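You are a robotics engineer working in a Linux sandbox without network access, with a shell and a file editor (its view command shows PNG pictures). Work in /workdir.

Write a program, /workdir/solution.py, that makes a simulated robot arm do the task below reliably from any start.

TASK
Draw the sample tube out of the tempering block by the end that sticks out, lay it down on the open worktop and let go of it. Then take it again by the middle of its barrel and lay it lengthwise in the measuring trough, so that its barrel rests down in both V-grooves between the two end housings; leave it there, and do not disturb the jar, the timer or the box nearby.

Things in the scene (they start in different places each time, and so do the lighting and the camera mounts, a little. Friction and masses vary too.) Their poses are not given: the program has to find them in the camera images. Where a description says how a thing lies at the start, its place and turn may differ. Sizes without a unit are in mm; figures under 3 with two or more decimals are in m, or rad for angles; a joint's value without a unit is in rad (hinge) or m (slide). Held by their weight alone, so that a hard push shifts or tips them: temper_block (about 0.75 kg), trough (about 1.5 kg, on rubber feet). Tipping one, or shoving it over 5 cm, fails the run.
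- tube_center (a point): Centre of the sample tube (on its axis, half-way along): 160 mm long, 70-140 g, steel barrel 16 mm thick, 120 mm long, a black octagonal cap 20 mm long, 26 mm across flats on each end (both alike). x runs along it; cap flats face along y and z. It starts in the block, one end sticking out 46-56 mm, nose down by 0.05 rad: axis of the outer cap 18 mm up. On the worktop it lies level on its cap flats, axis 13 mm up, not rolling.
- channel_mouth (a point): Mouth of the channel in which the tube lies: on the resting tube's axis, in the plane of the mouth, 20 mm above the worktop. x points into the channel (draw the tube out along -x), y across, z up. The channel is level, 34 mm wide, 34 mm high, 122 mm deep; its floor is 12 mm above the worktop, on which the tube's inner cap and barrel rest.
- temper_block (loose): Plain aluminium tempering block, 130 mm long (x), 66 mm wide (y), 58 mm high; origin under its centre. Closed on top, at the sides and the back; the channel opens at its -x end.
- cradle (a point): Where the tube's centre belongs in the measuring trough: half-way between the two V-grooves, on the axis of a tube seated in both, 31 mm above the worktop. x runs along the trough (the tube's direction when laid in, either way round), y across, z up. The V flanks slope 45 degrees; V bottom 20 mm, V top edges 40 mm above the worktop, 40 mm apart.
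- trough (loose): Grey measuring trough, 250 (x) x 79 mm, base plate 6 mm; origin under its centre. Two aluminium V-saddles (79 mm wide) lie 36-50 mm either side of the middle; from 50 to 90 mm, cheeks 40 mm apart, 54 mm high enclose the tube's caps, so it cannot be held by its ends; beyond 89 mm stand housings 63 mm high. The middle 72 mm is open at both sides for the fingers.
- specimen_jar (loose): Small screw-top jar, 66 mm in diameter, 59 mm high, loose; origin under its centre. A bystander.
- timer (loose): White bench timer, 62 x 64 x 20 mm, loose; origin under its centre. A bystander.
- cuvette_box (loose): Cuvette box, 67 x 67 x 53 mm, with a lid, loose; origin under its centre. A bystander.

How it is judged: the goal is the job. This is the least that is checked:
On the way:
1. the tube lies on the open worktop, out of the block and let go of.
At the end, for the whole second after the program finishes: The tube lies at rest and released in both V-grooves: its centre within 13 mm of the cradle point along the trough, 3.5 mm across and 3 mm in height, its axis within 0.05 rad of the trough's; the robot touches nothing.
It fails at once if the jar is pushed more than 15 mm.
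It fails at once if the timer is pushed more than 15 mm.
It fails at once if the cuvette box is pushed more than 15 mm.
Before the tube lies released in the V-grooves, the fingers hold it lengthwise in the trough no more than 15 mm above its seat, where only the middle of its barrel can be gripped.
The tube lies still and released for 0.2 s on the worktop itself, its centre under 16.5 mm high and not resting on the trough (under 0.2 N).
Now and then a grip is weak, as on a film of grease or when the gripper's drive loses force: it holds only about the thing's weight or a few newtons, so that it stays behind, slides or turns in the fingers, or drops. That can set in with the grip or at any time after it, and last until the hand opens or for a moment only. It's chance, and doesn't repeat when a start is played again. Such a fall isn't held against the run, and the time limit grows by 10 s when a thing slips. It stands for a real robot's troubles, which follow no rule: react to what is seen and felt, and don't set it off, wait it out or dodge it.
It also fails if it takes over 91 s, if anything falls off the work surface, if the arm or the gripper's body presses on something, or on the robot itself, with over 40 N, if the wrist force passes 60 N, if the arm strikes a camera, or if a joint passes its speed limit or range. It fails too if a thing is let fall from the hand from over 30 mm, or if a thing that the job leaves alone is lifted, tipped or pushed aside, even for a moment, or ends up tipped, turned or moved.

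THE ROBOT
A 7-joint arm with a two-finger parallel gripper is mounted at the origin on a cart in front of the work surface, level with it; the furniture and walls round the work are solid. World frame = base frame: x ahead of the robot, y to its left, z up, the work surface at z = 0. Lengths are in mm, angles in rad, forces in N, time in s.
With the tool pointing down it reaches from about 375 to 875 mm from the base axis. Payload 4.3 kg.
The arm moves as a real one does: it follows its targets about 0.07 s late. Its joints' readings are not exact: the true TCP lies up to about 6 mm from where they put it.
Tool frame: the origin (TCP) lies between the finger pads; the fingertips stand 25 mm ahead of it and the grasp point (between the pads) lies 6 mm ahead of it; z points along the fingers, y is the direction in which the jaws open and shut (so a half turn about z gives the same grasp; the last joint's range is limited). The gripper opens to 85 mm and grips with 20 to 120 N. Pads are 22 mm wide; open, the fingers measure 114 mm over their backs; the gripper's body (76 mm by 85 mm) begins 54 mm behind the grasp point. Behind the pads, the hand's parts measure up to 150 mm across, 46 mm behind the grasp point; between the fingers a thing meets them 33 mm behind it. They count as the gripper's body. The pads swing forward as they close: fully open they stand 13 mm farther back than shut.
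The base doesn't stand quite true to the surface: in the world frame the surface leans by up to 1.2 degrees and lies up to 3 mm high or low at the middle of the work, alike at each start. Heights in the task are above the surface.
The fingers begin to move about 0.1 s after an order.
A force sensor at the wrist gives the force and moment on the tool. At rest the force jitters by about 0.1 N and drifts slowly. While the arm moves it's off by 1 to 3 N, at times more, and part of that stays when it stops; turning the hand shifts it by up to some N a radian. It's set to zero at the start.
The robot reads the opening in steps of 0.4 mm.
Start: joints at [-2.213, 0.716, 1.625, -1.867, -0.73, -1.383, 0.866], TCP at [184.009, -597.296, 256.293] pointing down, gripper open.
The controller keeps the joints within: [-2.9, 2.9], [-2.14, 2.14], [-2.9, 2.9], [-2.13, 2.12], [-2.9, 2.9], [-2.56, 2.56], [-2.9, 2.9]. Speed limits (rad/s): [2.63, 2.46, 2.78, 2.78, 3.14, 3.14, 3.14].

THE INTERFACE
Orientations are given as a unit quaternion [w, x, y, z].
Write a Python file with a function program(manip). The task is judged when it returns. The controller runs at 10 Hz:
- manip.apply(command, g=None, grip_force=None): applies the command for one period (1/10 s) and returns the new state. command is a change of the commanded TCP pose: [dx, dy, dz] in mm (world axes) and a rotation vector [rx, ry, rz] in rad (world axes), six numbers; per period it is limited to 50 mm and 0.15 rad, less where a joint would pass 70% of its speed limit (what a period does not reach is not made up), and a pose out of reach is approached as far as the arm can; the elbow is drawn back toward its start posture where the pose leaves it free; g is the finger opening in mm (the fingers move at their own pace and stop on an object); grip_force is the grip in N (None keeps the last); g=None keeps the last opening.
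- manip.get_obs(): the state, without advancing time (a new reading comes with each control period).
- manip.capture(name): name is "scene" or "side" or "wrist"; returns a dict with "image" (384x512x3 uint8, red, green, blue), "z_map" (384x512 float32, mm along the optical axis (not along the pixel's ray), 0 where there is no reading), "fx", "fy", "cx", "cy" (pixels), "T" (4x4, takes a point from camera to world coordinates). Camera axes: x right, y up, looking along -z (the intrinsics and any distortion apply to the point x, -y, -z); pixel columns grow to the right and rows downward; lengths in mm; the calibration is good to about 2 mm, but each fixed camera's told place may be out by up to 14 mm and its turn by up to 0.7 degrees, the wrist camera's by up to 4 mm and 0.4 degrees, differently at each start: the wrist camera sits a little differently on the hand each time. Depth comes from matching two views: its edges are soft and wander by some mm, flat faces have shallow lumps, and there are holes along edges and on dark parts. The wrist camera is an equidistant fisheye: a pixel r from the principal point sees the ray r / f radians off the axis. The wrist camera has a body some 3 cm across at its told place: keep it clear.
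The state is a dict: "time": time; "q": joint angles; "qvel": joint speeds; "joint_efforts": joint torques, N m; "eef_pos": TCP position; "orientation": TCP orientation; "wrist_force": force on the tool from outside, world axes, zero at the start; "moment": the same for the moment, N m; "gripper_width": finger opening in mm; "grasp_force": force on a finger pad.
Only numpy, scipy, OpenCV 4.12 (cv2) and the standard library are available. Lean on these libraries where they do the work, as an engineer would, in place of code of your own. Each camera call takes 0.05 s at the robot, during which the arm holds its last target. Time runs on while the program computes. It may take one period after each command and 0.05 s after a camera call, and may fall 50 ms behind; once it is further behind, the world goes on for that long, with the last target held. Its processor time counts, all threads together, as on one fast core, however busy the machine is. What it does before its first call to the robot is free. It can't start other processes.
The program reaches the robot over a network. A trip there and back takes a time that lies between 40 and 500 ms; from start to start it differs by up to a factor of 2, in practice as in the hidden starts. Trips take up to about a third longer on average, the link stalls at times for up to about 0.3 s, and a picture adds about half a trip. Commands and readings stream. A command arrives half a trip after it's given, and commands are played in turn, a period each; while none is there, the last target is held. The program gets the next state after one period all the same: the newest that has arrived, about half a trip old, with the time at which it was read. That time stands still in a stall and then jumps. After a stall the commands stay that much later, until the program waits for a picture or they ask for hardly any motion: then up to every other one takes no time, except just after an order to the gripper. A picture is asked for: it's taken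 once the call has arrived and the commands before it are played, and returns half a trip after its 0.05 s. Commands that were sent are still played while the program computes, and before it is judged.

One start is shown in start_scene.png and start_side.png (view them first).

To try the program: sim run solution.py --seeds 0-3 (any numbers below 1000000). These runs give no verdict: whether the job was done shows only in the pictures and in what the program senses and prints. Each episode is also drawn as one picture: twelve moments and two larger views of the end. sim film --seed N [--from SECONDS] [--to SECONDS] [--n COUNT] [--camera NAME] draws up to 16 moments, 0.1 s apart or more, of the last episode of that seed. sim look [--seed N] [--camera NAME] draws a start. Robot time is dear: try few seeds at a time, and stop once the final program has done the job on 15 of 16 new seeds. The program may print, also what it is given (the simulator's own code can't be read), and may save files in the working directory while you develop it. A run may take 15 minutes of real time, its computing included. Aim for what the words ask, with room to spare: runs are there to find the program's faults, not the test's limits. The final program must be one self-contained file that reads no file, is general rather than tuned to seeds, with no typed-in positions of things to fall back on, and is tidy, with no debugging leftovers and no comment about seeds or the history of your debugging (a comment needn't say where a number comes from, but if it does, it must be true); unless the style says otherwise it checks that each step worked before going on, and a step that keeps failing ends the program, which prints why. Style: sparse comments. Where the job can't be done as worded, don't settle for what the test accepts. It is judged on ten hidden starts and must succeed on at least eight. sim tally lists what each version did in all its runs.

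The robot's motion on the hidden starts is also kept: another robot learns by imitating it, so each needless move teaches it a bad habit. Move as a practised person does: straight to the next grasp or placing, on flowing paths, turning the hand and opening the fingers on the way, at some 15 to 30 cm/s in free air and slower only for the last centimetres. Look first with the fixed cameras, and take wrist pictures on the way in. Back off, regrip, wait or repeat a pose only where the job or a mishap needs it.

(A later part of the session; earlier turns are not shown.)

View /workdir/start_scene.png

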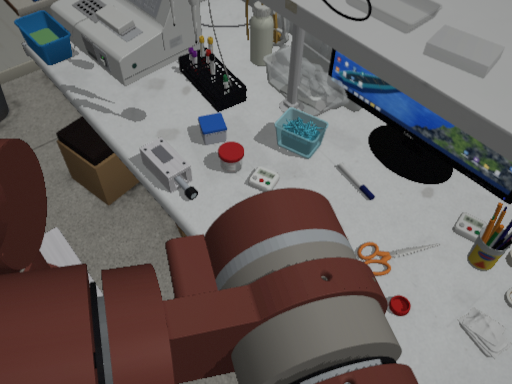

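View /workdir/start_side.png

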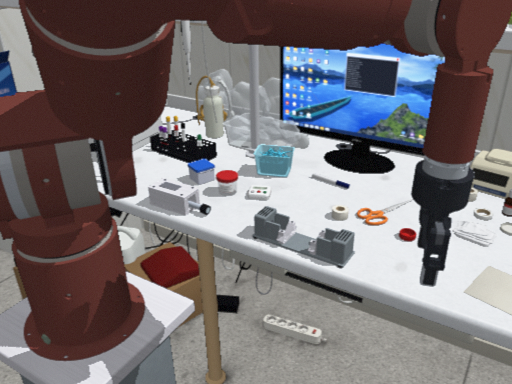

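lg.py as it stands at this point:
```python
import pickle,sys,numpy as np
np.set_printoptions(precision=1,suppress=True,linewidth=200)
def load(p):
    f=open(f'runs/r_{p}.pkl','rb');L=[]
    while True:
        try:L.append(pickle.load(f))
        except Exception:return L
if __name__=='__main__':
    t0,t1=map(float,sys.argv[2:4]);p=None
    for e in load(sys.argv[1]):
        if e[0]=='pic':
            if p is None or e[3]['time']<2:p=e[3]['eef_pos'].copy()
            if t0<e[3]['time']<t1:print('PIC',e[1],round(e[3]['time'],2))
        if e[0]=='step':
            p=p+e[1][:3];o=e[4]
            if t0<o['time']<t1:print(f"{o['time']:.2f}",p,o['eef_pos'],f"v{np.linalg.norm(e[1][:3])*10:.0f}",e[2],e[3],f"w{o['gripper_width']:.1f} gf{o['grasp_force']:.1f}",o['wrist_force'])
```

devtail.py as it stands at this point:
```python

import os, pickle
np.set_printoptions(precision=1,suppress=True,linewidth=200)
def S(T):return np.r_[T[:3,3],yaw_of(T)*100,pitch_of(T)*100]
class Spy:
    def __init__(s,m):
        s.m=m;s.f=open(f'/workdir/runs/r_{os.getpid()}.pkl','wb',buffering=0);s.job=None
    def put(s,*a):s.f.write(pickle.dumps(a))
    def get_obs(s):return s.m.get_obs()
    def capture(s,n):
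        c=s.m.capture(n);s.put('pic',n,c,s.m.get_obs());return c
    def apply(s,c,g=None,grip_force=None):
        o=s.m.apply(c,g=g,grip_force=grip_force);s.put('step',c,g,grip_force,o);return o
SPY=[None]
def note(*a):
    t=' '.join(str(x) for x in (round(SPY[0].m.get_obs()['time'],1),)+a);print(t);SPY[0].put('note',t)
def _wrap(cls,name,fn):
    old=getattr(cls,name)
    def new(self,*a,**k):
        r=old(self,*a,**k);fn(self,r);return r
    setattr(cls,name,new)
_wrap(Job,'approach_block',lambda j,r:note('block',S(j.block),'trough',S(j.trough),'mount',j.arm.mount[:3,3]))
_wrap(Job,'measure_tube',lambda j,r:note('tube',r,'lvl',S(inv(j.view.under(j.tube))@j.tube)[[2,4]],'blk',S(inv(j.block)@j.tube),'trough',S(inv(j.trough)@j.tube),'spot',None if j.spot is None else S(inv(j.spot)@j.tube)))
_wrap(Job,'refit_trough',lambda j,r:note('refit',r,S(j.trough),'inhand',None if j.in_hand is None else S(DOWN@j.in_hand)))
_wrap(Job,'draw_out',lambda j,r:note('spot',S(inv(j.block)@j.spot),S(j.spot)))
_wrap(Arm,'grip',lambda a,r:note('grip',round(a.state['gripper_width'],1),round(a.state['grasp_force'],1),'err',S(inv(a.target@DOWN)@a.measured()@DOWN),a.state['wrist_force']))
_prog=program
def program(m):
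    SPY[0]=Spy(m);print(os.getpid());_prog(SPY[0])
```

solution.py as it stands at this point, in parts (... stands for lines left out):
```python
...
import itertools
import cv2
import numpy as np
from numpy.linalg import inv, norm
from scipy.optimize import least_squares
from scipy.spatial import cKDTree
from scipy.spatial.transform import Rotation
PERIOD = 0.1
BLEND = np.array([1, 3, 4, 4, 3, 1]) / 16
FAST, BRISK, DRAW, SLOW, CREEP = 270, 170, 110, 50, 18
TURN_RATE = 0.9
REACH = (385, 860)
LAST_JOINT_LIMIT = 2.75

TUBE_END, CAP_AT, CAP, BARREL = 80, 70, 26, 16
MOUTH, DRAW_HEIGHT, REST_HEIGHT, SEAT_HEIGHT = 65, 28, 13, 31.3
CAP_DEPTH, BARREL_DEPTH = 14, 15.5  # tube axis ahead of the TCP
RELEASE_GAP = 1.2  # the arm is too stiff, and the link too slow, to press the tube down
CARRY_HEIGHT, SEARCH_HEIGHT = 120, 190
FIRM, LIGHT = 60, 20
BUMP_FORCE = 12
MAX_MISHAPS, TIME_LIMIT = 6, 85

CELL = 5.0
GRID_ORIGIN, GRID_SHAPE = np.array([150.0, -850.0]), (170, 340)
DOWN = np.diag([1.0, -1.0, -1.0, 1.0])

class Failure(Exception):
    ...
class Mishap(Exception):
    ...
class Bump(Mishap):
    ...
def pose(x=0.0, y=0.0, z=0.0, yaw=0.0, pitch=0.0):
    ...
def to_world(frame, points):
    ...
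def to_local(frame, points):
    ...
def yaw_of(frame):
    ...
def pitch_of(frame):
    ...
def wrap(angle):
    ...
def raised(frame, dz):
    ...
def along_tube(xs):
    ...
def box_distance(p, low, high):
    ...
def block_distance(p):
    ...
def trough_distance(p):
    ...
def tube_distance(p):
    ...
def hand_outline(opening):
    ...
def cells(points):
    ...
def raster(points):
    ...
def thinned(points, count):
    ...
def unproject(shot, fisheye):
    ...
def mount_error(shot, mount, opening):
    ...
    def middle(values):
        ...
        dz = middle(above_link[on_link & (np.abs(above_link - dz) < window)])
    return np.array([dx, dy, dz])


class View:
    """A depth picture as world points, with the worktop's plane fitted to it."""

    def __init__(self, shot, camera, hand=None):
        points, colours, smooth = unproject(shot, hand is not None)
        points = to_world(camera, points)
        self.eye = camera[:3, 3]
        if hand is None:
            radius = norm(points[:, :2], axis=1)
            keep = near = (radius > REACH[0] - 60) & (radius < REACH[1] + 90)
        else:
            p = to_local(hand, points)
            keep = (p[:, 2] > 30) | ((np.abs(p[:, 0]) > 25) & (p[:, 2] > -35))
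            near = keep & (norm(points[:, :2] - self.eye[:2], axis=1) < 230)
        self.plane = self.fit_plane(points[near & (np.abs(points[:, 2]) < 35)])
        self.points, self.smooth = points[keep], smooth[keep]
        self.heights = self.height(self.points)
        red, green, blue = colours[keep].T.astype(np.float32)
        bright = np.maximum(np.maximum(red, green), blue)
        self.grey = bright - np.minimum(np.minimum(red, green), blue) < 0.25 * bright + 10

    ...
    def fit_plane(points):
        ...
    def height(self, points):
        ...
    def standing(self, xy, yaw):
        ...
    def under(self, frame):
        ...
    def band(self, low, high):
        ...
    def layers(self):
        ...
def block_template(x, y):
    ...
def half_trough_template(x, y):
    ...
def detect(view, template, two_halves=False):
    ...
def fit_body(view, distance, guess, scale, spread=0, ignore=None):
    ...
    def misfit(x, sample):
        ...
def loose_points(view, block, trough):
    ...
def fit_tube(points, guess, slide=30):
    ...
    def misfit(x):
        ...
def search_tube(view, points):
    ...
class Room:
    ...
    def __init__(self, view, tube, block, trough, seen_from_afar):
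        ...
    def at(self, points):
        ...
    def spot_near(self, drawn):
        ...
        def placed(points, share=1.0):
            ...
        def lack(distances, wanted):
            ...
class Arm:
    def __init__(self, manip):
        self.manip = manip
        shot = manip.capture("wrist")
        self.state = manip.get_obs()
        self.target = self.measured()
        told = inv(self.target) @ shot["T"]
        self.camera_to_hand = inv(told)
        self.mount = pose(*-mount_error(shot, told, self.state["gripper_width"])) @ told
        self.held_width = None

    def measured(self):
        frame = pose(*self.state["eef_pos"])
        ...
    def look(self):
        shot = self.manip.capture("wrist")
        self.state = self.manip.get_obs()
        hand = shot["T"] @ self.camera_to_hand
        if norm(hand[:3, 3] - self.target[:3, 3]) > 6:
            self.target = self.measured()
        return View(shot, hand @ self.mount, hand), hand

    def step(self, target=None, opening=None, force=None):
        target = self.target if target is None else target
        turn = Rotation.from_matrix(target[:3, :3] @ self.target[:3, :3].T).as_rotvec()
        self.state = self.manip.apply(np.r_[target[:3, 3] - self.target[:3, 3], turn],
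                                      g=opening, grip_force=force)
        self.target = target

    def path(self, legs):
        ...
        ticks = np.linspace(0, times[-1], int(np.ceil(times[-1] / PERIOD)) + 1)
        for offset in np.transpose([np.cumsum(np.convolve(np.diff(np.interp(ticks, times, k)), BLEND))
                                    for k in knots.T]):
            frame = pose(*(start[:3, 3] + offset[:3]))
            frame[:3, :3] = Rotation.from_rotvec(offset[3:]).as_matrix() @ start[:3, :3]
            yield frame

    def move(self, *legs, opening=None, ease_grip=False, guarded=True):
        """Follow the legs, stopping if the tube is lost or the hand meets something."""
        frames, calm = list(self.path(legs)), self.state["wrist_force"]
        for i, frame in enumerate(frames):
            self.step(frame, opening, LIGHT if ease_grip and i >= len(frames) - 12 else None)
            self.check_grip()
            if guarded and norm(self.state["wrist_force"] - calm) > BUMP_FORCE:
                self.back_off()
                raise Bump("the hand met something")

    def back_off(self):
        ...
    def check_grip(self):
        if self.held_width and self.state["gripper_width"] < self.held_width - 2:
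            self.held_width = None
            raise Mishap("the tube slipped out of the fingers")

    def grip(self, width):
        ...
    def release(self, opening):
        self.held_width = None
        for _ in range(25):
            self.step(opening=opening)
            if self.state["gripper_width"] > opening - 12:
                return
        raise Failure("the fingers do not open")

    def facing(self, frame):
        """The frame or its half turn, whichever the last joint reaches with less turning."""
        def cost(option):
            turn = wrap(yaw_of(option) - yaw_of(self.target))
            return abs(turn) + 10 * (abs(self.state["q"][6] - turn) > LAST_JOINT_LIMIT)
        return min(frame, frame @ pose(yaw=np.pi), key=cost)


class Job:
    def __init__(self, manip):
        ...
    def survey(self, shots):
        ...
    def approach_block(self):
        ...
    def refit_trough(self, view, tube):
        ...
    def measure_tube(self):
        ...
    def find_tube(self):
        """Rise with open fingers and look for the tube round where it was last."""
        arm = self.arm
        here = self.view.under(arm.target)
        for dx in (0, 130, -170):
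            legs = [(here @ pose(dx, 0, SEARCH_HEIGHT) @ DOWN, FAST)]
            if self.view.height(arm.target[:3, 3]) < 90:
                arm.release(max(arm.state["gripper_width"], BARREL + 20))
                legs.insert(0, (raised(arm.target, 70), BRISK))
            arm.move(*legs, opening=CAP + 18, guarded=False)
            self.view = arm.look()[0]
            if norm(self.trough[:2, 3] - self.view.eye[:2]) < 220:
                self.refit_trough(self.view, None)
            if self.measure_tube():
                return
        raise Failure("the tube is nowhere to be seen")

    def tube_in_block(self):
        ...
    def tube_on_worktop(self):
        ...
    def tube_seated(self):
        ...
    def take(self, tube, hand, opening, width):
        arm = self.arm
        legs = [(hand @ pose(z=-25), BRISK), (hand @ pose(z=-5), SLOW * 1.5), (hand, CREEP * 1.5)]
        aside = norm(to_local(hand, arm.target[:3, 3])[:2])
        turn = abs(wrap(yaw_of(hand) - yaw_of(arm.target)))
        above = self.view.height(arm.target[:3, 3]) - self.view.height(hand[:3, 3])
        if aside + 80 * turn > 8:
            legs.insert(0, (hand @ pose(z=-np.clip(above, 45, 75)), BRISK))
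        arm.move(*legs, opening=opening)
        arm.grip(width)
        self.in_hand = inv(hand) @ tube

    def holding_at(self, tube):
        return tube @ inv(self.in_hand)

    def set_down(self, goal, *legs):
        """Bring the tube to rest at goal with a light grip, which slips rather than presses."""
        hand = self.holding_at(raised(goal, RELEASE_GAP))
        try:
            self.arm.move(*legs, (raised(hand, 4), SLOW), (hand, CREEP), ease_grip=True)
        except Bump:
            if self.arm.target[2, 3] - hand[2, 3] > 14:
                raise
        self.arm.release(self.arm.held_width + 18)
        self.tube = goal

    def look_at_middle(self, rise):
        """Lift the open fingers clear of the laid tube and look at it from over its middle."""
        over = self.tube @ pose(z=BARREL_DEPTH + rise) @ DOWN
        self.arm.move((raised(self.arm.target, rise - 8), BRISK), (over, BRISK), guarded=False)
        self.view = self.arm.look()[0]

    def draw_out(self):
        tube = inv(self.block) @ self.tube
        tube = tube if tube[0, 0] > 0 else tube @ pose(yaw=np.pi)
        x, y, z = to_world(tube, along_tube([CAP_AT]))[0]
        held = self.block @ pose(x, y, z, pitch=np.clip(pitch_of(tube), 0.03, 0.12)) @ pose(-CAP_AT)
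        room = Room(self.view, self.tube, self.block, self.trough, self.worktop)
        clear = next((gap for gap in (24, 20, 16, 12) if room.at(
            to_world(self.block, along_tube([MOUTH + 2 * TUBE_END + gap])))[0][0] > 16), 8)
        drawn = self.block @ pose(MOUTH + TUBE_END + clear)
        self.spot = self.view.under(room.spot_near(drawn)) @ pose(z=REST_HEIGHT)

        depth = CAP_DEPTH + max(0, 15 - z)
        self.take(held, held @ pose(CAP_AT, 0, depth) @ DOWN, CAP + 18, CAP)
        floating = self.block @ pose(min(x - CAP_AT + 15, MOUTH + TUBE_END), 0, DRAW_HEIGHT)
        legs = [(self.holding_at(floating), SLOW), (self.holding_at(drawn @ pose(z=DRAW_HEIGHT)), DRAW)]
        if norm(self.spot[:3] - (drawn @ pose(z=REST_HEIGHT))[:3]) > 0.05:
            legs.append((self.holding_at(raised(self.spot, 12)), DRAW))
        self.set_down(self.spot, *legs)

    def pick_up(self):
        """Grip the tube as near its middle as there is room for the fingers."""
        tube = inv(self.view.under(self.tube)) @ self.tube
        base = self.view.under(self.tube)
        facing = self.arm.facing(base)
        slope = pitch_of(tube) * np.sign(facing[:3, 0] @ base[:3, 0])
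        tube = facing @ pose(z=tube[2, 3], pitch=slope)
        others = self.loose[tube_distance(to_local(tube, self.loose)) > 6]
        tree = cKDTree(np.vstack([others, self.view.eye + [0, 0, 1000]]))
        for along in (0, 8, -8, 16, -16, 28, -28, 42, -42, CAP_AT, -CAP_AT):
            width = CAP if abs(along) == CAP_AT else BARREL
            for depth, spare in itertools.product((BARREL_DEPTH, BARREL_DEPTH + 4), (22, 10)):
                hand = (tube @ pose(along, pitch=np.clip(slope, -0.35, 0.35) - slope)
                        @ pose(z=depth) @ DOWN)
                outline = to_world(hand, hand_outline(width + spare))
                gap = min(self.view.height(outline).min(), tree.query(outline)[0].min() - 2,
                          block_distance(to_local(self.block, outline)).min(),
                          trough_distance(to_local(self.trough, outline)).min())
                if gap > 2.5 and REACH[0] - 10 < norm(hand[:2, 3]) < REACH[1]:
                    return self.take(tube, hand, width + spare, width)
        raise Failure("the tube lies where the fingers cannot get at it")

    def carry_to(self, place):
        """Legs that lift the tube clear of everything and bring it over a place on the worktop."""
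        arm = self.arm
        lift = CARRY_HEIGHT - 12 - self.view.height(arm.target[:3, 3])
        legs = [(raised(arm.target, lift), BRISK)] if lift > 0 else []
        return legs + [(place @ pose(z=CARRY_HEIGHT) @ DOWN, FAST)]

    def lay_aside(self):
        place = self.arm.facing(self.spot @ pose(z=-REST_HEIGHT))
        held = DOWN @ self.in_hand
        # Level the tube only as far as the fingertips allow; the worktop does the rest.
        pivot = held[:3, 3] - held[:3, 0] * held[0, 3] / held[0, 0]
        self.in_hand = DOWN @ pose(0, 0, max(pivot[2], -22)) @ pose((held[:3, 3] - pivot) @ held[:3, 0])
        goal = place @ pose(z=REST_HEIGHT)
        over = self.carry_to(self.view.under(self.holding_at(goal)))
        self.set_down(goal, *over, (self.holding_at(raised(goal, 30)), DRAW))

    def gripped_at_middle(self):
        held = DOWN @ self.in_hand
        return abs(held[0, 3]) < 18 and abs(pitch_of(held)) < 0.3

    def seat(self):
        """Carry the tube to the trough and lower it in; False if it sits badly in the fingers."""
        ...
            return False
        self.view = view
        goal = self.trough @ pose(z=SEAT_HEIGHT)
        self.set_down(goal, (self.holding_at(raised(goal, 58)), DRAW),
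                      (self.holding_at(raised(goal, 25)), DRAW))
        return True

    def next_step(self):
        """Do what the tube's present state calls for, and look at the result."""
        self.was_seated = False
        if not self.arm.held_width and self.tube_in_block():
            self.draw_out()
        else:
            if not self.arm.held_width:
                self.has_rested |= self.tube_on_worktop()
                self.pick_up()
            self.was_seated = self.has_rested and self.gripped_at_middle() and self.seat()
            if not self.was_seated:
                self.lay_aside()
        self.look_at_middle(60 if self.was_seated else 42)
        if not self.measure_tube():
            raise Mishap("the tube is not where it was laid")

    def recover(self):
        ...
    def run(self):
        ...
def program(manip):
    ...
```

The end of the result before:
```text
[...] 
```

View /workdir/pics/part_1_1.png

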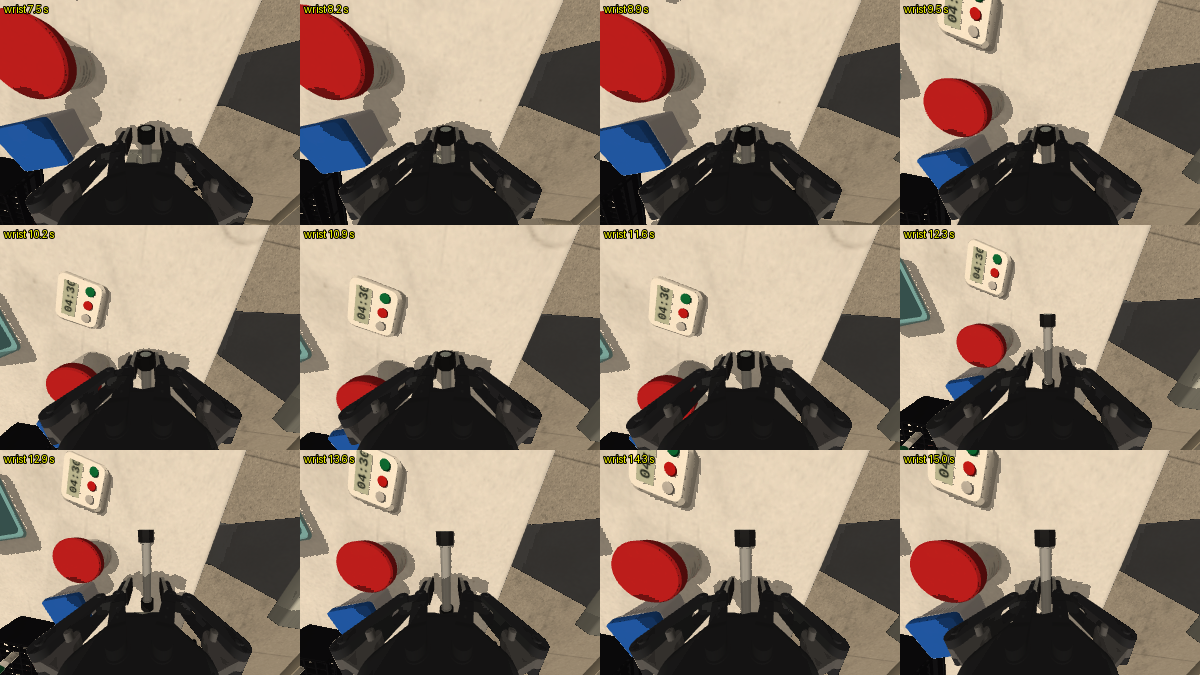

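```bash
cd /workdir; python - <<'E'
s=open('solution.py').read()
def rep(a,b):
    global s
    assert s.count(a)==1,(s.count(a),a)
    s=s.replace(a,b)
def between(a,b,new):
    global s
    i=s.index(a);j=s.index(b,i);s=s[:i]+new+s[j:]
rep("RELEASE_GAP = 1.2 ","RELEASE_GAP = 1.8 ")
rep("FIRM, LIGHT = 60, 20\nBUMP_FORCE = 12","GRIP_FORCE, BUMP_FORCE = 25, 15")
rep("def __init__(self, shot, camera, hand=None):","def __init__(self, shot, camera, hand=None, opening=0):")
rep("""            p = to_local(hand, points)
            keep = (p[:, 2] > 30) | ((np.abs(p[:, 0]) > 25) & (p[:, 2] > -35))
""","""            x, y, z = to_local(hand, points).T
            keep = ((z > 30) | ((np.abs(x) > 25) & (z > -35))
                    | ((np.abs(y) < opening / 2 - 3) & (z > -25)))
""")
rep("""        self.held_width = None

    def measured""","""        self.held_width = None
        self.idle_force = self.state["wrist_force"]

    def measured""")
rep("""        return View(shot, hand @ self.mount, hand), hand

    def step(self, target=None, opening=None, force=None):""","""        if not self.held_width:
            self.idle_force = self.state["wrist_force"]
        self.check_grip()
        return View(shot, hand @ self.mount, hand, self.state["gripper_width"]), hand

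    def step(self, target=None, opening=None):""")
rep("g=opening, grip_force=force)","g=opening, grip_force=GRIP_FORCE)")
between("    def move(self, *legs","    def facing(",'''    def load(self):
        return self.state["wrist_force"] - self.idle_force

    def move(self, *legs, opening=None, guarded=True):
        """Follow the legs, stopping if the tube is lost or the hand meets something."""
        limit = BUMP_FORCE + norm(self.load())
        for frame in self.path(legs):
            self.step(frame, opening)
            self.check_grip()
            if guarded and norm(self.load()) > limit:
                self.step(pose(*(4 * self.load() / norm(self.load()))) @ self.measured())
                raise Bump("the hand met something")

    def check_grip(self):
        if self.held_width and self.state["gripper_width"] < self.held_width - 5:
            self.held_width = None
            raise Mishap("the tube slipped out of the fingers")

    def close(self, width):
        """Close on a part of this width; returns the force on the pads."""
        for _ in range(25):
            before = self.state
            self.step(opening=0)
            now = self.state["gripper_width"]
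            if now < width - 5:
                break
            if (self.state["time"] > before["time"] and now < width + 3
                    and abs(now - before["gripper_width"]) < 0.6):
                return self.state["grasp_force"]
        raise Mishap("the fingers did not close on the tube")

    def grip(self, width):
        for _ in range(3):
            if self.close(width) > GRIP_FORCE / 2:
                self.held_width = width
                return
            print(f"{self.state['time']:.1f} s: the grip is weak")
            self.release(width + 12)
        raise Mishap("the grip stays weak")

    def release(self, opening):
        self.held_width = None
        for _ in range(25):
            self.step(opening=opening)
            if self.state["gripper_width"] > opening - 8:
                return
        raise Failure("the fingers do not open")

''')
rep("""                arm.release(max(arm.state["gripper_width"], BARREL + 20))
""","""                if arm.state["gripper_width"] < CAP + 3:
                    arm.release(CAP + 14)
""")
between("    def set_down(","    def look_at_middle",'''    def measure_in_hand(self):
        """Look at the held tube and note how it sits in the fingers; returns its pose or None."""
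        self.view, hand = self.arm.look()
        points = loose_points(self.view, self.block, self.trough)
        points = points[np.abs(to_local(hand, points)[:, 1]) < 20]
        grip = hand @ pose(z=BARREL_DEPTH)
        for turn in (0, 0.25, -0.25, 0.5, -0.5, 0.8, -0.8, 1.1, -1.1):
            guess = grip @ pose(pitch=turn) @ inv(grip) @ hand @ self.in_hand
            tube, support = fit_tube(points, guess)
            if support:
                self.in_hand = inv(hand) @ tube
                return tube
        return None

    def set_down(self, goal, gap=RELEASE_GAP):
        """Lower the tube to goal and let go of it."""
        arm, hand = self.arm, self.holding_at(raised(goal, gap))
        above = arm.target[2, 3] - hand[2, 3]
        legs = [(raised(hand, dz), speed) for dz, speed in ((55, DRAW), (22, DRAW), (5, SLOW))
                if above > dz + 2]
        try:
            arm.move(*legs, (hand, CREEP))
        except Bump:
            if arm.target[2, 3] - hand[2, 3] > 13:
                raise
        arm.release(arm.held_width + 18)
        self.tube = goal

    def lay_on_worktop(self, seen):
        """Set the tube down with the hand level; if it has tilted, the worktop rights it."""
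        centre, axis = (DOWN @ self.in_hand)[:3, 3], (DOWN @ self.in_hand)[:3, 0]
        along = centre[0] / axis[0]
        depth = max(along * axis[2] - centre[2], CAP_DEPTH - 1)
        self.in_hand = DOWN @ pose(along, 0, -depth)
        place = self.view.under(self.arm.target) @ pose(along, 0, REST_HEIGHT)
        self.set_down(place, RELEASE_GAP if seen else 8)

''')
between("        floating = self.block","    def pick_up(",'''        # Lift it off the channel's floor before levelling it.
        out = min(x - CAP_AT + 60, MOUTH + TUBE_END)
        legs = [(raised(held @ pose(8), 3.5), SLOW), (self.block @ pose(out, 0, DRAW_HEIGHT), DRAW),
                (drawn @ pose(z=DRAW_HEIGHT), DRAW), (self.spot @ pose(z=DRAW_HEIGHT), DRAW)]
        self.arm.move(*[(self.holding_at(tube), speed) for tube, speed in legs])
        self.lay_on_worktop(self.measure_in_hand() is not None)

''')
rep("self.view.under(room.spot_near(drawn)) @ pose(z=REST_HEIGHT)","self.view.under(room.spot_near(drawn))")
between("        tube = inv(self.view.under(self.tube))","        others =",'''        base = self.arm.facing(self.view.under(self.tube))
        centre, axis = (inv(base) @ self.tube)[:3, 3], (inv(base) @ self.tube)[:3, 0]
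        slope = -np.arctan(axis[2] / axis[0])
        tube = base @ pose(*centre, pitch=slope)
''')
between("    def carry_to(","    def gripped_at_middle",'''    def carry_to(self, place):
        """Lift the tube clear of everything and bring the hand over a place on the worktop."""
        arm = self.arm
        lift = CARRY_HEIGHT - 10 - self.view.height(arm.target[:3, 3])
        legs = [(raised(arm.target, lift), BRISK)] if lift > 0 else []
        arm.move(*legs, (place @ pose(z=CARRY_HEIGHT) @ DOWN, FAST))

    def lay_aside(self):
        self.carry_to(self.arm.facing(self.spot) @ pose(-(DOWN @ self.in_hand)[0, 3]))
        self.lay_on_worktop(self.measure_in_hand() is not None)

''')
between("        arm = self.arm\n        self.trough = arm.facing","    def next_step",'''        self.trough = self.arm.facing(self.trough)
        self.carry_to(self.trough)
        tube = self.measure_in_hand()
        if tube is None or not self.gripped_at_middle():
            return False
        if not self.refit_trough(self.view, tube):
            raise Mishap("the wrist camera does not find the trough")
        self.set_down(self.trough @ pose(z=SEAT_HEIGHT))
        return True

''')
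open('solution.py','w').write(s)
t=open('devtail.py').read()
t=t.replace("_prog=program","_wrap(Job,'measure_in_hand',lambda j,r:note('inhand',r is not None,S(DOWN@j.in_hand),S(DOWN@j.in_hand@pose(70))[:3]))\n_prog=program")
open('devtail.py','w').write(t)
E
cat solution.py devtail.py > dev.py; sim run dev.py --seeds 0-2
```

```text
seed 0: ran (24.49 s, 0.82 s of it while the program computed)
  peaks (forces smoothed over 0.04 s; joint_speed as a share of its limit): {'wrist_N': 17.57, 'joint_speed': 0.4}
  printed:
    1676
    6.2 tube True lvl [21.2  5.2] blk [33.  -1.3 21.2 -0.9  5.2] trough [ 402.1  114.2   21.2 -303.9    5.2] spot None
    6.2 block [ 488.3  149.3    0.5 -176.    -1.1] trough [ 470.7 -300.7    5.4  127.     1.1] mount [  77.3    2.3 -116.6]
    8.5 grip 25.2 30.4 err [-0.5  1.4  0.5  0.   0.1] [ 0.9 -0.4  3.6]
    11.1 inhand True [-68.6  -0.9 -16.1   2.   -0.8] [  1.4   0.5 -15.5]
    12.7 spot [169.   0.  -0.  -0.  -0.] [ 456.5  -16.6    2.4 -176.    -1.1]
    14.5 tube True lvl [12.9 -0.1] blk [170.1  -0.3  12.6   1.6  -0.2] trough [ 266.    98.    12.6 -301.3   -0.2] spot [ 1.1 -0.3 12.6  1.6 -0.2]
    16.4 grip 14.7 26.9 err [-0.   0.7  0.4 -0.   0. ] [ 0.4  0.9 17.6]
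    19.1 inhand True [ -2.4   0.1 -16.4  -0.1  -0.2] [ 67.6   0.  -16.3]
    19.2 refit True [ 465.3 -303.7    4.9 -186.7   -1.6] inhand [ -2.4   0.1 -16.4  -0.1  -0.2]
    23.0 tube True lvl [31.5 -0.1] blk [451.4  62.3  30.6 -11.   -0.6] trough [ 2.4 -0.1 31.2 -0.2 -0. ] spot [282.4  62.3  30.6 -11.   -0.6]
    Done: the tube lies in both V-grooves.
seed 1: ran (23.81 s, 0.8 s of it while the program computed)
  peaks (forces smoothed over 0.04 s; joint_speed as a share of its limit): {'wrist_N': 16.8, 'joint_speed': 0.33}
  printed:
    1675
    6.1 tube True lvl [21.1  5.4] blk [38.1  0.2 21.1  0.1  5.4] trough [ 552.7  -21.1   21.1 -298.1    5.4] spot None
    6.1 block [ 473.3  233.3   -1.7 -139.7   -0.7] trough [ 467.2 -357.     2.9  158.5    0.8] mount [  77.2    6.4 -117.2]
    8.3 grip 25.2 30.7 err [ 0.2  0.2  0.3 -0.  -0. ] [0.9 0.1 3.2]
    10.7 inhand True [-69.   -1.  -15.2   1.4  -0.7] [  1.   -0.  -14.7]
    12.2 spot [169.   0.   0.   0.   0.] [ 502.6   66.9   -0.5 -139.7   -0.7]
    13.9 tube True lvl [13.  -0.1] blk [169.7   0.5  13.1   0.9  -0.2] trough [ 422.7  -42.3   13.1 -297.3   -0.2] spot [ 0.7  0.5 13.1  0.9 -0.2]
    15.7 grip 14.7 26.7 err [ 0.2 -0.1  0.3  0.  -0. ] [-2.1  0.5 16.5]
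    18.8 inhand True [ -1.9  -0.1 -15.9   0.2  -0. ] [ 68.1   0.  -15.9]
    18.9 refit True [ 464.9 -358.2    4.  -154.9   -1.3] inhand [ -1.9  -0.1 -15.9   0.2  -0. ]
    22.4 tube True lvl [31.7 -0.1] blk [ 582.9 -111.2   32.4  -15.3   -0.6] trough [ 2.  -0.2 31.4 -0.  -0. ] spot [ 413.9 -111.2   32.4  -15.3   -0.6]
    Done: the tube lies in both V-grooves.
seed 2: ran (22.1 s, 0.58 s of it while the program computed)
  peaks (forces smoothed over 0.04 s; joint_speed as a share of its limit): {'wrist_N': 15.25, 'joint_speed': 0.39}
  printed:
    1677
    5.3 tube True lvl [21.6  5.7] blk [34.9 -1.  21.6  0.4  5.7] trough [ 428.8   76.5   21.6 -310.3    5.7] spot None
    5.4 block [ 493.1  155.3   -1.5 -174.4   -1.1] trough [ 472.3 -314.2    3.3  136.3    1.2] mount [  78.6    3.2 -118.3]
    7.5 grip 25.2 30.7 err [-0.1  0.5  0.4  0.   0. ] [ 0.4 -0.3  2.8]
    9.8 inhand True [-68.6  -0.4 -15.1   0.4  -0.8] [  1.4  -0.1 -14.6]
    11.3 spot [169.   0.   0.   0.   0.] [ 463.9  -11.1    0.5 -174.4   -1.1]
    12.9 tube True lvl [13.  -0.2] blk [169.6  -0.3  13.2   1.   -0.3] trough [ 294.2   71.1   13.2 -309.7   -0.3] spot [ 0.6 -0.3 13.2  1.  -0.3]
    14.6 grip 14.7 26.9 err [-0.1  0.7  0.4  0.1 -0. ] [ 0.4  0.4 15.5]
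    17.2 inhand True [ -1.3  -0.1 -16.   -0.3  -0.2] [ 68.7  -0.3 -15.9]
    17.2 refit True [ 467.7 -314.4    3.3 -178.8   -1.7] inhand [ -1.3  -0.1 -16.   -0.3  -0.2]
    20.7 tube True lvl [31.8 -0.1] blk [467.9  55.9  31.4  -4.2  -0.7] trough [ 0.9 -0.2 31.5  0.1 -0.1] spot [298.9  55.8  31.4  -4.2  -0.7]
    Done: the tube lies in both V-grooves.
seed 0 drawn, picture: /workdir/pics/film_16_0.png
seed 1 drawn, picture: /workdir/pics/film_16_1.png
seed 2 drawn, picture: /workdir/pics/film_16_2.png
3 run
```

View /workdir/pics/film_16_0.png

```bash
cd /workdir; python lg.py 1676 8.4 24; python lg.py 1677 18 20
```

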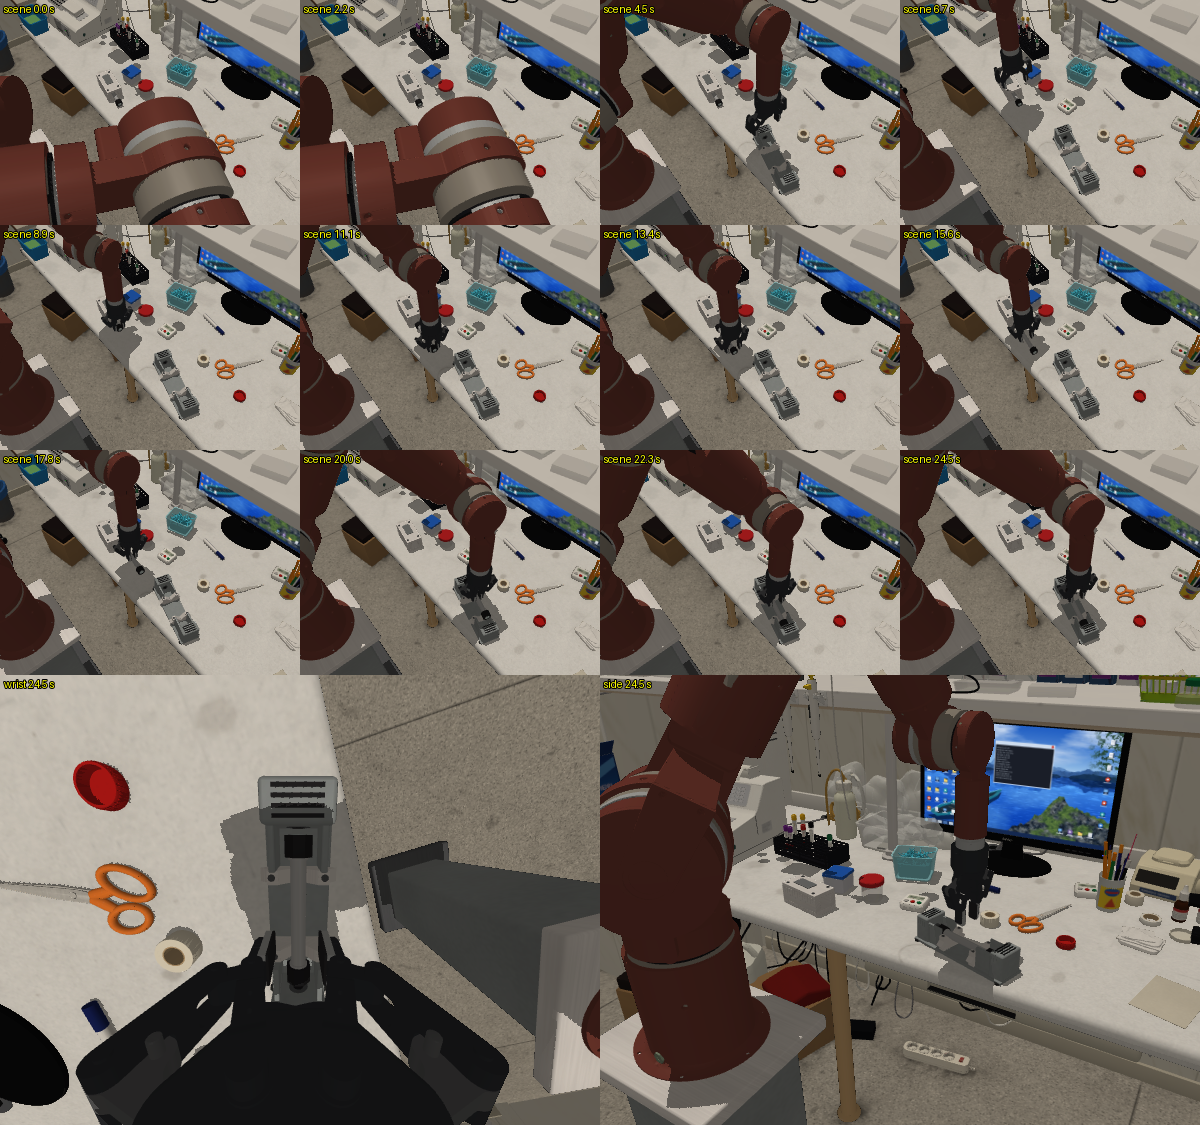

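```text
8.53 [467.   48.3  33.3] [468.5  48.5  33.8] v0 0 25 w25.2 gf30.4 [ 0.9 -0.4  3.6]
8.59 [467.   48.   33.4] [468.4  48.5  33.7] v3 None 25 w25.2 gf30.5 [ 1.3 -0.1  3.9]
8.72 [466.7  46.8  33.8] [467.6  48.3  33.5] v13 None 25 w25.2 gf30.6 [ 1.4 -0.3  5.7]
8.79 [466.3  44.1  34.7] [467.3  48.3  33.4] v29 None 25 w25.2 gf30.7 [ 1.7 -0.1  5.9]
8.91 [465.4  39.   35.9] [467.3  48.3  33.4] v53 None 25 w25.2 gf30.7 [ 1.5 -0.2  6. ]
9.02 [464.2  31.7  37.5] [467.3  48.2  33.4] v76 None 25 w25.2 gf30.7 [0.5 0.9 5.8]
9.09 [462.8  22.7  39.1] [467.2  47.8  33.5] v93 None 25 w25.2 gf30.7 [0.1 0.8 5.5]
9.22 [461.3  12.8  40.7] [467.1  46.3  33.6] v102 None 25 w25.2 gf30.5 [0.5 0.3 4.2]
9.32 [459.6   2.5  42.1] [466.5  43.   34. ] v105 None 25 w25.2 gf30.1 [0.4 1.1 0.1]
9.39 [457.9  -7.8  43.3] [465.7  38.5  34.9] v105 None 25 w25.2 gf30.0 [-0.3  0.8 -0.4]
9.51 [456.1 -18.1  44. ] [463.7  26.8  37.7] v105 None 25 w25.2 gf29.9 [ 0.1  0.2 -1.5]
9.61 [454.2 -28.3  44.4] [462.2  16.   40.1] v105 None 25 w25.2 gf29.9 [ 1.1 -0.4 -0.5]
9.72 [452.3 -38.7  44.6] [460.1   4.8  42. ] v105 None 25 w25.2 gf29.9 [-0.1 -0.3 -1.6]
9.82 [450.3 -49.   44.7] [458.3  -5.4  43.1] v105 None 25 w25.2 gf29.9 [ 0.7  0.2 -1.3]
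9.92 [448.3 -59.3  44.8] [456.9 -14.6  43.8] v105 None 25 w25.2 gf29.9 [ 0.3  0.4 -1.2]
10.00 [446.5 -68.9  44.9] [455.4 -23.2  44.3] v98 None 25 w25.2 gf29.9 [ 0.2  0.5 -1.6]
10.12 [445.  -76.6  45. ] [452.6 -35.5  44.8] v78 None 25 w25.2 gf29.9 [ 1.2  0.1 -1.8]
10.21 [444.  -81.7  45.1] [450.6 -45.1  45.1] v52 None 25 w25.2 gf29.9 [-0.3  0.3 -1.6]
10.32 [443.5 -84.3  45.1] [448.  -57.2  45.3] v26 None 25 w25.2 gf29.9 [ 0.4  0.2 -0.9]
10.39 [443.4 -84.9  45.1] [446.5 -63.9  45.4] v6 None 25 w25.2 gf29.9 [ 0.3  0.5 -2. ]
PIC wrist 10.98
11.14 [443.4 -84.9  44.9] [443.4 -85.2  45.6] v3 None 25 w25.2 gf29.9 [-0.2 -0.  -1. ]
11.26 [443.4 -84.9  43.8] [443.3 -85.2  45.5] v10 None 25 w25.2 gf29.9 [-0.1 -0.1 -1.1]
11.38 [443.4 -84.8  42.1] [443.2 -85.2  45.2] v18 None 25 w25.2 gf29.9 [-0.2 -0.2 -1.5]
11.45 [443.4 -84.7  39.8] [443.1 -85.2  45.1] v23 None 25 w25.2 gf29.9 [-0.2  0.2 -1.3]
11.57 [443.5 -84.6  37.4] [443.2 -85.2  44.8] v24 None 25 w25.2 gf29.9 [ 0.1  0.4 -1.2]
11.65 [443.5 -84.6  35.4] [443.2 -85.6  44.2] v19 None 25 w25.2 gf29.9 [ 0.1  0.3 -0.7]
11.77 [443.5 -84.6  34.2] [443.1 -85.9  42.5] v13 None 25 w25.2 gf29.9 [ 0.2 -0.4 -1.1]
11.87 [443.5 -84.6  33.4] [443.1 -85.6  40.1] v8 None 25 w25.2 gf29.9 [-0.1 -0.2 -1.2]
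11.95 [443.5 -84.6  33. ] [443.  -85.1  37.8] v4 None 25 w25.2 gf29.9 [ 1.1 -0.2 -1.5]
12.06 [443.5 -84.6  32.9] [442.6 -84.6  35.7] v1 None 25 w25.2 gf29.9 [ 0.4  0.2 -1.4]
12.17 [443.5 -84.6  32.9] [443.  -84.5  34.4] v0 44 25 w25.2 gf29.9 [ 0.3 -0.1 -1.5]
12.27 [443.5 -84.6  32.9] [443.1 -84.6  33.6] v0 44 25 w25.2 gf29.9 [-0.1 -0.2 -1.2]
12.34 [443.5 -84.6  32.9] [443.1 -84.7  33.2] v0 44 25 w25.2 gf29.9 [ 0.1  0.2 -1.1]
12.47 [443.5 -84.6  32.9] [443.2 -84.7  33. ] v0 44 25 w25.2 gf29.9 [ 0.   0.4 -1. ]
12.57 [443.5 -84.6  32.9] [443.2 -84.7  33. ] v0 44 25 w27.4 gf0.0 [0.2 0.2 0.4]
12.67 [443.5 -84.6  32.9] [443.2 -84.7  33. ] v0 44 25 w41.0 gf0.0 [-0.1  0.1  0.2]
12.74 [443.5 -84.6  33.9] [443.2 -84.6  33. ] v9 None 25 w44.0 gf0.0 [0.3 0.2 0.2]
12.87 [443.5 -84.6  37.5] [443.2 -84.6  33. ] v37 None 25 w44.0 gf0.0 [0.1 0.1 0.2]
12.97 [443.6 -83.9  44.3] [443.2 -84.6  33. ] v68 None 25 w44.0 gf0.0 [0.2 0.  0.3]
13.07 [444.1 -81.1  52.8] [443.2 -84.6  33. ] v89 None 25 w44.0 gf0.0 [0.4 0.3 0.1]
13.17 [445.3 -75.   60.8] [443.2 -84.6  33. ] v102 None 25 w44.0 gf0.0 [0.1 0.5 0.3]
13.28 [447.1 -65.3  66.4] [443.5 -84.6  33.8] v114 None 25 w44.0 gf0.0 [ 0.3 -0.1 -1. ]
13.38 [449.6 -52.5  69.2] [442.4 -84.9  38.9] v133 None 25 w44.0 gf0.0 [ 0.3  0.5 -1. ]
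13.47 [452.1 -39.2  70.5] [442.5 -84.8  48.4] v136 None 25 w44.0 gf0.0 [-0.3 -0.3 -0.2]
13.53 [454.2 -28.4  71.3] [443.9 -83.   54.8] v111 None 25 w44.0 gf0.0 [ 0.1  0.2 -0.7]
13.68 [455.6 -21.2  71.9] [448.1 -70.9  67.3] v74 None 25 w44.0 gf0.0 [ 0.4 -0.3  0.5]
13.77 [456.2 -17.5  72.2] [450.6 -58.9  70.8] v37 None 25 w44.0 gf0.0 [-0.  -0.5  0.9]
13.85 [456.4 -16.6  72.3] [452.4 -46.   71.5] v9 None 25 w44.0 gf0.0 [-0.2  0.1  0.5]
PIC wrist 14.46
14.61 [456.4 -16.7  71.3] [456.7 -16.2  72.3] v10 38 25 w44.0 gf0.0 [ 0.1 -0.2 -0. ]
14.72 [456.3 -16.7  67.9] [456.7 -16.2  72.3] v34 38 25 w44.0 gf0.0 [ 0.3 -0.4  0.1]
14.81 [456.3 -16.8  62.1] [456.7 -16.2  72.3] v57 38 25 w44.0 gf0.0 [ 0.4 -0.1 -0.1]
14.93 [456.2 -17.   54.6] [456.7 -16.2  72.3] v75 38 25 w44.0 gf0.0 [ 0.4 -0.2 -0.2]
15.01 [456.1 -17.1  46.7] [456.6 -16.2  72.2] v80 38 25 w43.6 gf0.0 [-0.  -0.2  0. ]
15.09 [456.1 -17.2  40.2] [456.  -16.4  71.3] v64 38 25 w38.0 gf0.0 [-0.2  0.2  0.6]
15.19 [456.1 -17.2  35.7] [456.5 -17.1  67.8] v46 38 25 w38.0 gf0.0 [0.6 0.4 0.8]
15.32 [456.1 -17.3  32.7] [458.5 -18.1  59.2] v29 38 25 w38.0 gf0.0 [ 0.1 -0.1  0. ]
15.40 [456.1 -17.3  31.2] [458.6 -19.   51.9] v15 38 25 w38.0 gf0.0 [ 0.2 -0.2  0.1]
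15.51 [456.1 -17.3  30.6] [457.8 -19.2  42.7] v6 38 25 w38.0 gf0.0 [ 0.4 -0.3 -0.2]
15.62 [456.1 -17.3  30.5] [455.8 -18.5  35.6] v2 38 25 w38.0 gf0.0 [ 1.1  0.3 -0.3]
15.72 [456.1 -17.3  30.5] [455.6 -17.9  32.9] v0 0 25 w38.0 gf0.0 [0.7 0.3 0.1]
15.82 [456.1 -17.3  30.5] [456.3 -17.4  31.7] v0 0 25 w38.0 gf0.0 [ 0.2  0.  -0.1]
15.92 [456.1 -17.3  30.5] [456.8 -17.3  31.4] v0 0 25 w38.0 gf0.0 [-0.   0.2 -0.1]
16.02 [456.1 -17.3  30.5] [456.9 -17.3  31.3] v0 0 25 w38.0 gf0.0 [ 0.   0.4 -0. ]
16.12 [456.1 -17.3  30.5] [456.9 -17.4  31.1] v0 0 25 w35.7 gf0.0 [ 0.3  0.3 -0.3]
16.23 [456.1 -17.3  30.5] [456.8 -17.4  31. ] v0 0 25 w21.1 gf0.0 [ 0.2  0.3 -0.2]
16.28 [456.1 -17.3  30.5] [456.7 -17.4  30.9] v0 0 25 w14.7 gf26.6 [ 0.6  1.  14.7]
16.40 [456.1 -17.3  30.5] [456.7 -17.4  30.9] v0 0 25 w14.7 gf26.9 [ 0.4  0.9 17.6]
16.52 [456.1 -17.3  31.5] [456.7 -17.4  30.9] v10 None 25 w14.7 gf26.9 [ 0.4  1.1 18. ]
16.61 [456.1 -17.3  35.5] [456.7 -17.4  30.9] v41 None 25 w14.7 gf26.9 [ 0.7  1.  17.4]
16.70 [456.1 -17.3  43.6] [456.7 -17.4  30.9] v81 None 25 w14.7 gf26.9 [ 0.6  0.9 17.7]
16.82 [456.1 -17.3  55.8] [456.7 -17.4  30.9] v122 None 25 w14.7 gf26.9 [ 0.7  1.  17.6]
16.93 [456.1 -17.3  71. ] [456.7 -17.4  30.9] v152 None 25 w14.7 gf26.9 [ 0.7  1.  17.7]
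17.00 [456.1 -18.9  86.4] [457.  -17.3  31.2] v154 None 25 w14.7 gf25.2 [ 0.4 -0.  -1.2]
17.09 [456.5 -25.1  98.9] [455.8 -17.6  34.4] v140 None 25 w14.7 gf25.1 [ 0.6 -0.1 -1.3]
17.23 [457.1 -37.8 107.7] [452.8 -18.4  48.4] v155 None 25 w14.7 gf25.2 [ 0.3 -0.8 -2. ]
17.32 [458.1 -56.9 112.8] [452.2 -18.   62.8] v198 None 25 w14.7 gf25.2 [ 0.2 -0.2 -1.5]
17.42 [459.4 -80.9 115.1] [451.1 -17.9  79.4] v241 None 25 w14.7 gf25.2 [-0.4  0.3 -2.2]
17.48 [ 460.7 -106.5  116.3] [451.5 -19.3  89.9] v257 None 25 w14.7 gf25.2 [ 0.4  0.8 -1.8]
17.59 [ 462.1 -132.2  117.5] [453.5 -26.5 103.7] v258 None 25 w14.7 gf25.2 [-0.2  1.6 -1.3]
17.72 [ 463.4 -158.   118.7] [456.3 -45.6 112.9] v258 None 25 w14.7 gf25.2 [-0.7  1.6 -1. ]
17.82 [ 464.7 -183.7  119.9] [457.4 -67.9 115.9] v258 None 25 w14.7 gf25.2 [ 0.3  0.2 -1. ]
17.93 [ 466.1 -209.4  121.2] [458.3 -96.  118.2] v258 None 25 w14.7 gf25.2 [ 0.3  0.7 -0.7]
17.98 [ 467.4 -235.1  122.4] [ 458.8 -109.3  118.9] v258 None 25 w14.7 gf25.2 [-0.6  0.6 -0.5]
18.12 [ 468.7 -259.2  123.5] [ 460.4 -146.   120.2] v242 None 25 w14.7 gf25.2 [ 0.6  0.4 -1.6]
18.21 [ 469.7 -278.5  124.4] [ 461.5 -169.1  121.1] v193 None 25 w14.7 gf25.2 [-0.7 -0.2 -1.7]
18.31 [ 470.4 -291.4  125. ] [ 462.9 -194.3  122.2] v129 None 25 w14.7 gf25.2 [ 0.  -0.3 -1. ]
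18.41 [ 470.7 -297.8  125.3] [ 464.3 -220.1  123.4] v64 None 25 w14.7 gf25.2 [ 0.   0.  -0.5]
18.52 [ 470.8 -299.4  125.4] [ 466.  -249.2  124.8] v16 None 25 w14.7 gf25.2 [ 0.2 -0.3 -0.9]
PIC wrist 19.12
19.30 [ 470.6 -299.6  124.8] [ 470.6 -300.2  126.4] v7 None 25 w14.7 gf25.2 [-0.   0.2 -1.3]
19.39 [ 469.7 -300.4  122.4] [ 470.7 -299.9  126.4] v27 None 25 w14.7 gf25.2 [ 0.2  0.2 -1.3]
19.50 [ 468.3 -301.7  117.5] [ 470.7 -299.9  126.4] v53 None 25 w14.7 gf25.2 [ 0.  -0.  -1.4]
19.57 [ 466.8 -303.1  109.9] [ 470.7 -299.9  126.4] v79 None 25 w14.7 gf25.2 [ 0.4 -0.1 -1.2]
19.70 [ 465.5 -304.4  100.3] [ 469.8 -300.4  124.7] v98 None 25 w14.7 gf25.2 [ 0.5 -0.7 -1.2]
19.79 [ 464.8 -305.    90.4] [ 468.8 -298.1  121.6] v99 None 25 w14.7 gf25.2 [-0.2  0.3 -0.9]
19.88 [ 464.7 -305.2   81.5] [ 469.1 -298.4  118.3] v89 None 25 w14.7 gf25.2 [ 0.2  0.5 -1. ]
20.00 [ 464.7 -305.2   74. ] [ 467.2 -304.1  112.2] v74 None 25 w14.7 gf25.2 [ 0.5  0.1 -0.7]
20.09 [ 464.7 -305.2   68.1] [ 464.9 -306.8  103.5] v59 None 25 w14.7 gf25.2 [ 0.7 -0.8 -1.3]
20.18 [ 464.7 -305.2   63.6] [ 463.4 -306.2   94.9] v45 None 25 w14.7 gf25.2 [ 0.3 -0.4 -0.4]
20.30 [ 464.7 -305.2   60.2] [ 464.4 -305.2   82.3] v35 None 25 w14.7 gf25.2 [ 0.5  0.2 -0.8]
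20.38 [ 464.7 -305.2   57.6] [ 464.5 -304.5   75.2] v26 None 25 w14.7 gf25.2 [ 0.7 -0.1 -1.2]
20.49 [ 464.7 -305.2   55.9] [ 464.4 -304.4   68.4] v16 None 25 w14.7 gf25.2 [-0.  -0.1 -1.6]
20.59 [ 464.7 -305.2   55. ] [ 464.6 -305.    64.3] v9 None 25 w14.7 gf25.2 [ 0.9  0.  -1.3]
20.70 [ 464.7 -305.2   54.6] [ 465.  -305.4   61. ] v4 None 25 w14.7 gf25.2 [ 0.6  0.1 -1.4]
20.76 [ 464.7 -305.2   54.5] [ 465.1 -305.4   59.4] v1 None 25 w14.7 gf25.2 [ 0.3 -0.1 -1. ]
20.88 [ 464.7 -305.2   54.5] [ 465.  -305.3   56.8] v0 34 25 w14.7 gf25.2 [ 0.1 -0.2 -1. ]
20.98 [ 464.7 -305.2   54.5] [ 464.9 -305.3   55.5] v0 34 25 w14.7 gf25.2 [ 0.3 -0.  -1.3]
21.08 [ 464.7 -305.2   54.5] [ 464.9 -305.3   54.9] v0 34 25 w14.7 gf25.2 [ 0.3 -0.2 -1.1]
21.15 [ 464.7 -305.2   54.5] [ 464.9 -305.3   54.8] v0 34 25 w14.7 gf25.2 [ 0.4  0.1 -1.1]
21.29 [ 464.7 -305.2   54.5] [ 465.  -305.3   54.5] v0 34 25 w18.4 gf0.0 [0.5 0.2 0.1]
21.38 [ 464.7 -305.2   54.5] [ 465.  -305.2   54.3] v0 34 25 w32.0 gf0.0 [0.2 0.2 0.2]
21.47 [ 464.7 -305.2   55.4] [ 465.  -305.2   54.2] v9 None 25 w33.8 gf0.0 [0.  0.1 0. ]
21.57 [ 464.7 -305.2   59. ] [ 465.  -305.1   54. ] v36 None 25 w33.8 gf0.0 [0.5 0.3 0.1]
21.70 [ 464.7 -305.2   66.3] [ 465.  -305.    53.9] v73 None 25 w33.8 gf0.0 [ 0.2  0.1 -0.1]
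21.78 [ 464.7 -305.    77.1] [ 465.1 -305.    53.8] v109 None 25 w33.8 gf0.0 [0.6 0.3 0.1]
21.89 [ 464.9 -304.4   89.7] [ 465.2 -304.9   53.8] v126 None 25 w33.8 gf0.0 [ 0.2  0.1 -0.4]
22.00 [ 465.2 -303.6  100.4] [ 465.3 -304.9   55.8] v107 None 25 w33.8 gf0.0 [ 0.1  0.3 -0.1]
22.10 [ 465.4 -302.8  107.4] [ 464.5 -305.6   61.8] v71 None 25 w33.8 gf0.0 [ 0.2 -0.5  0. ]
22.15 [ 465.6 -302.2  110.9] [ 464.3 -305.5   66.4] v35 None 25 w33.8 gf0.0 [ 0.3  0.1 -0.9]
22.15 [ 465.7 -302.   111.7] [ 464.3 -305.5   66.4] v9 None 25 w33.8 gf0.0 [ 0.3  0.1 -0.9]
PIC wrist 23.02
18.06 [ 468.1 -315.    71.7] [ 467.5 -316.6   97.4] v73 None 25 w14.7 gf25.4 [-0.3 -0.5 -0.3]
18.13 [ 468.1 -315.    65.9] [ 466.8 -315.9   88.4] v58 None 25 w14.7 gf25.4 [ 0.1  0.  -0.9]
18.26 [ 468.1 -315.    61.5] [ 467.  -314.3   75.9] v44 None 25 w14.7 gf25.4 [ 0.4  0.2 -0.6]
18.37 [ 468.1 -315.    58. ] [ 467.8 -314.2   68.7] v34 None 25 w14.7 gf25.4 [-0.2 -0.2 -0.5]
18.46 [ 468.1 -315.    55.5] [ 468.2 -314.7   64.5] v25 None 25 w14.7 gf25.4 [ 0.1 -0.1 -0.7]
18.56 [ 468.1 -315.    53.9] [ 468.3 -315.2   61. ] v16 None 25 w14.7 gf25.4 [-0.1 -0.  -1.1]
18.67 [ 468.1 -315.    53. ] [ 468.4 -315.3   57.8] v9 None 25 w14.7 gf25.4 [ 0.4 -0.5 -0.8]
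18.76 [ 468.1 -315.    52.6] [ 468.4 -315.3   55.6] v4 None 25 w14.7 gf25.4 [-0.4  0.1 -1. ]
18.86 [ 468.1 -315.    52.4] [ 468.3 -315.2   53.9] v1 None 25 w14.7 gf25.4 [ 0.1  0.2 -0.6]
18.96 [ 468.1 -315.    52.4] [ 468.2 -315.2   53.1] v0 34 25 w14.7 gf25.4 [-0.   0.3 -0.7]
18.97 [ 468.1 -315.    52.4] [ 468.3 -315.2   53.1] v0 34 25 w14.7 gf25.4 [ 0.   0.4 -0.8]
19.16 [ 468.1 -315.    52.4] [ 468.5 -315.2   52.7] v0 34 25 w14.7 gf25.4 [-0.3  0.2 -0.9]
19.26 [ 468.1 -315.    52.4] [ 468.6 -315.1   52.6] v0 34 25 w23.3 gf0.0 [-0.2 -0.1  0.2]
19.37 [ 468.1 -315.    52.4] [ 468.6 -315.2   52.5] v0 34 25 w33.8 gf0.0 [-0.  -0.2  0.1]
19.45 [ 468.1 -315.    53.4] [ 468.7 -315.3   52.5] v9 None 25 w33.8 gf0.0 [ 0.2 -0.   0.1]
19.56 [ 468.1 -315.    57. ] [ 468.9 -315.1   52.3] v36 None 25 w33.8 gf0.0 [-0.2  0.1 -0.2]
19.66 [ 468.1 -315.    64.3] [ 469.  -314.9   52.2] v73 None 25 w33.8 gf0.0 [-0.1  0.   0.1]
19.76 [ 468.1 -314.9   75.1] [ 469.1 -314.8   52.1] v109 None 25 w33.8 gf0.0 [ 0.1 -0.3  0.4]
19.86 [ 468.3 -314.5   87.7] [ 468.  -314.5   52.9] v126 None 25 w33.8 gf0.0 [-0.5 -0.4 -0.8]
19.97 [ 468.5 -313.9   98.5] [ 467.4 -315.1   58.7] v108 None 25 w33.8 gf0.0 [-0.1 -0.1 -1.4]
```

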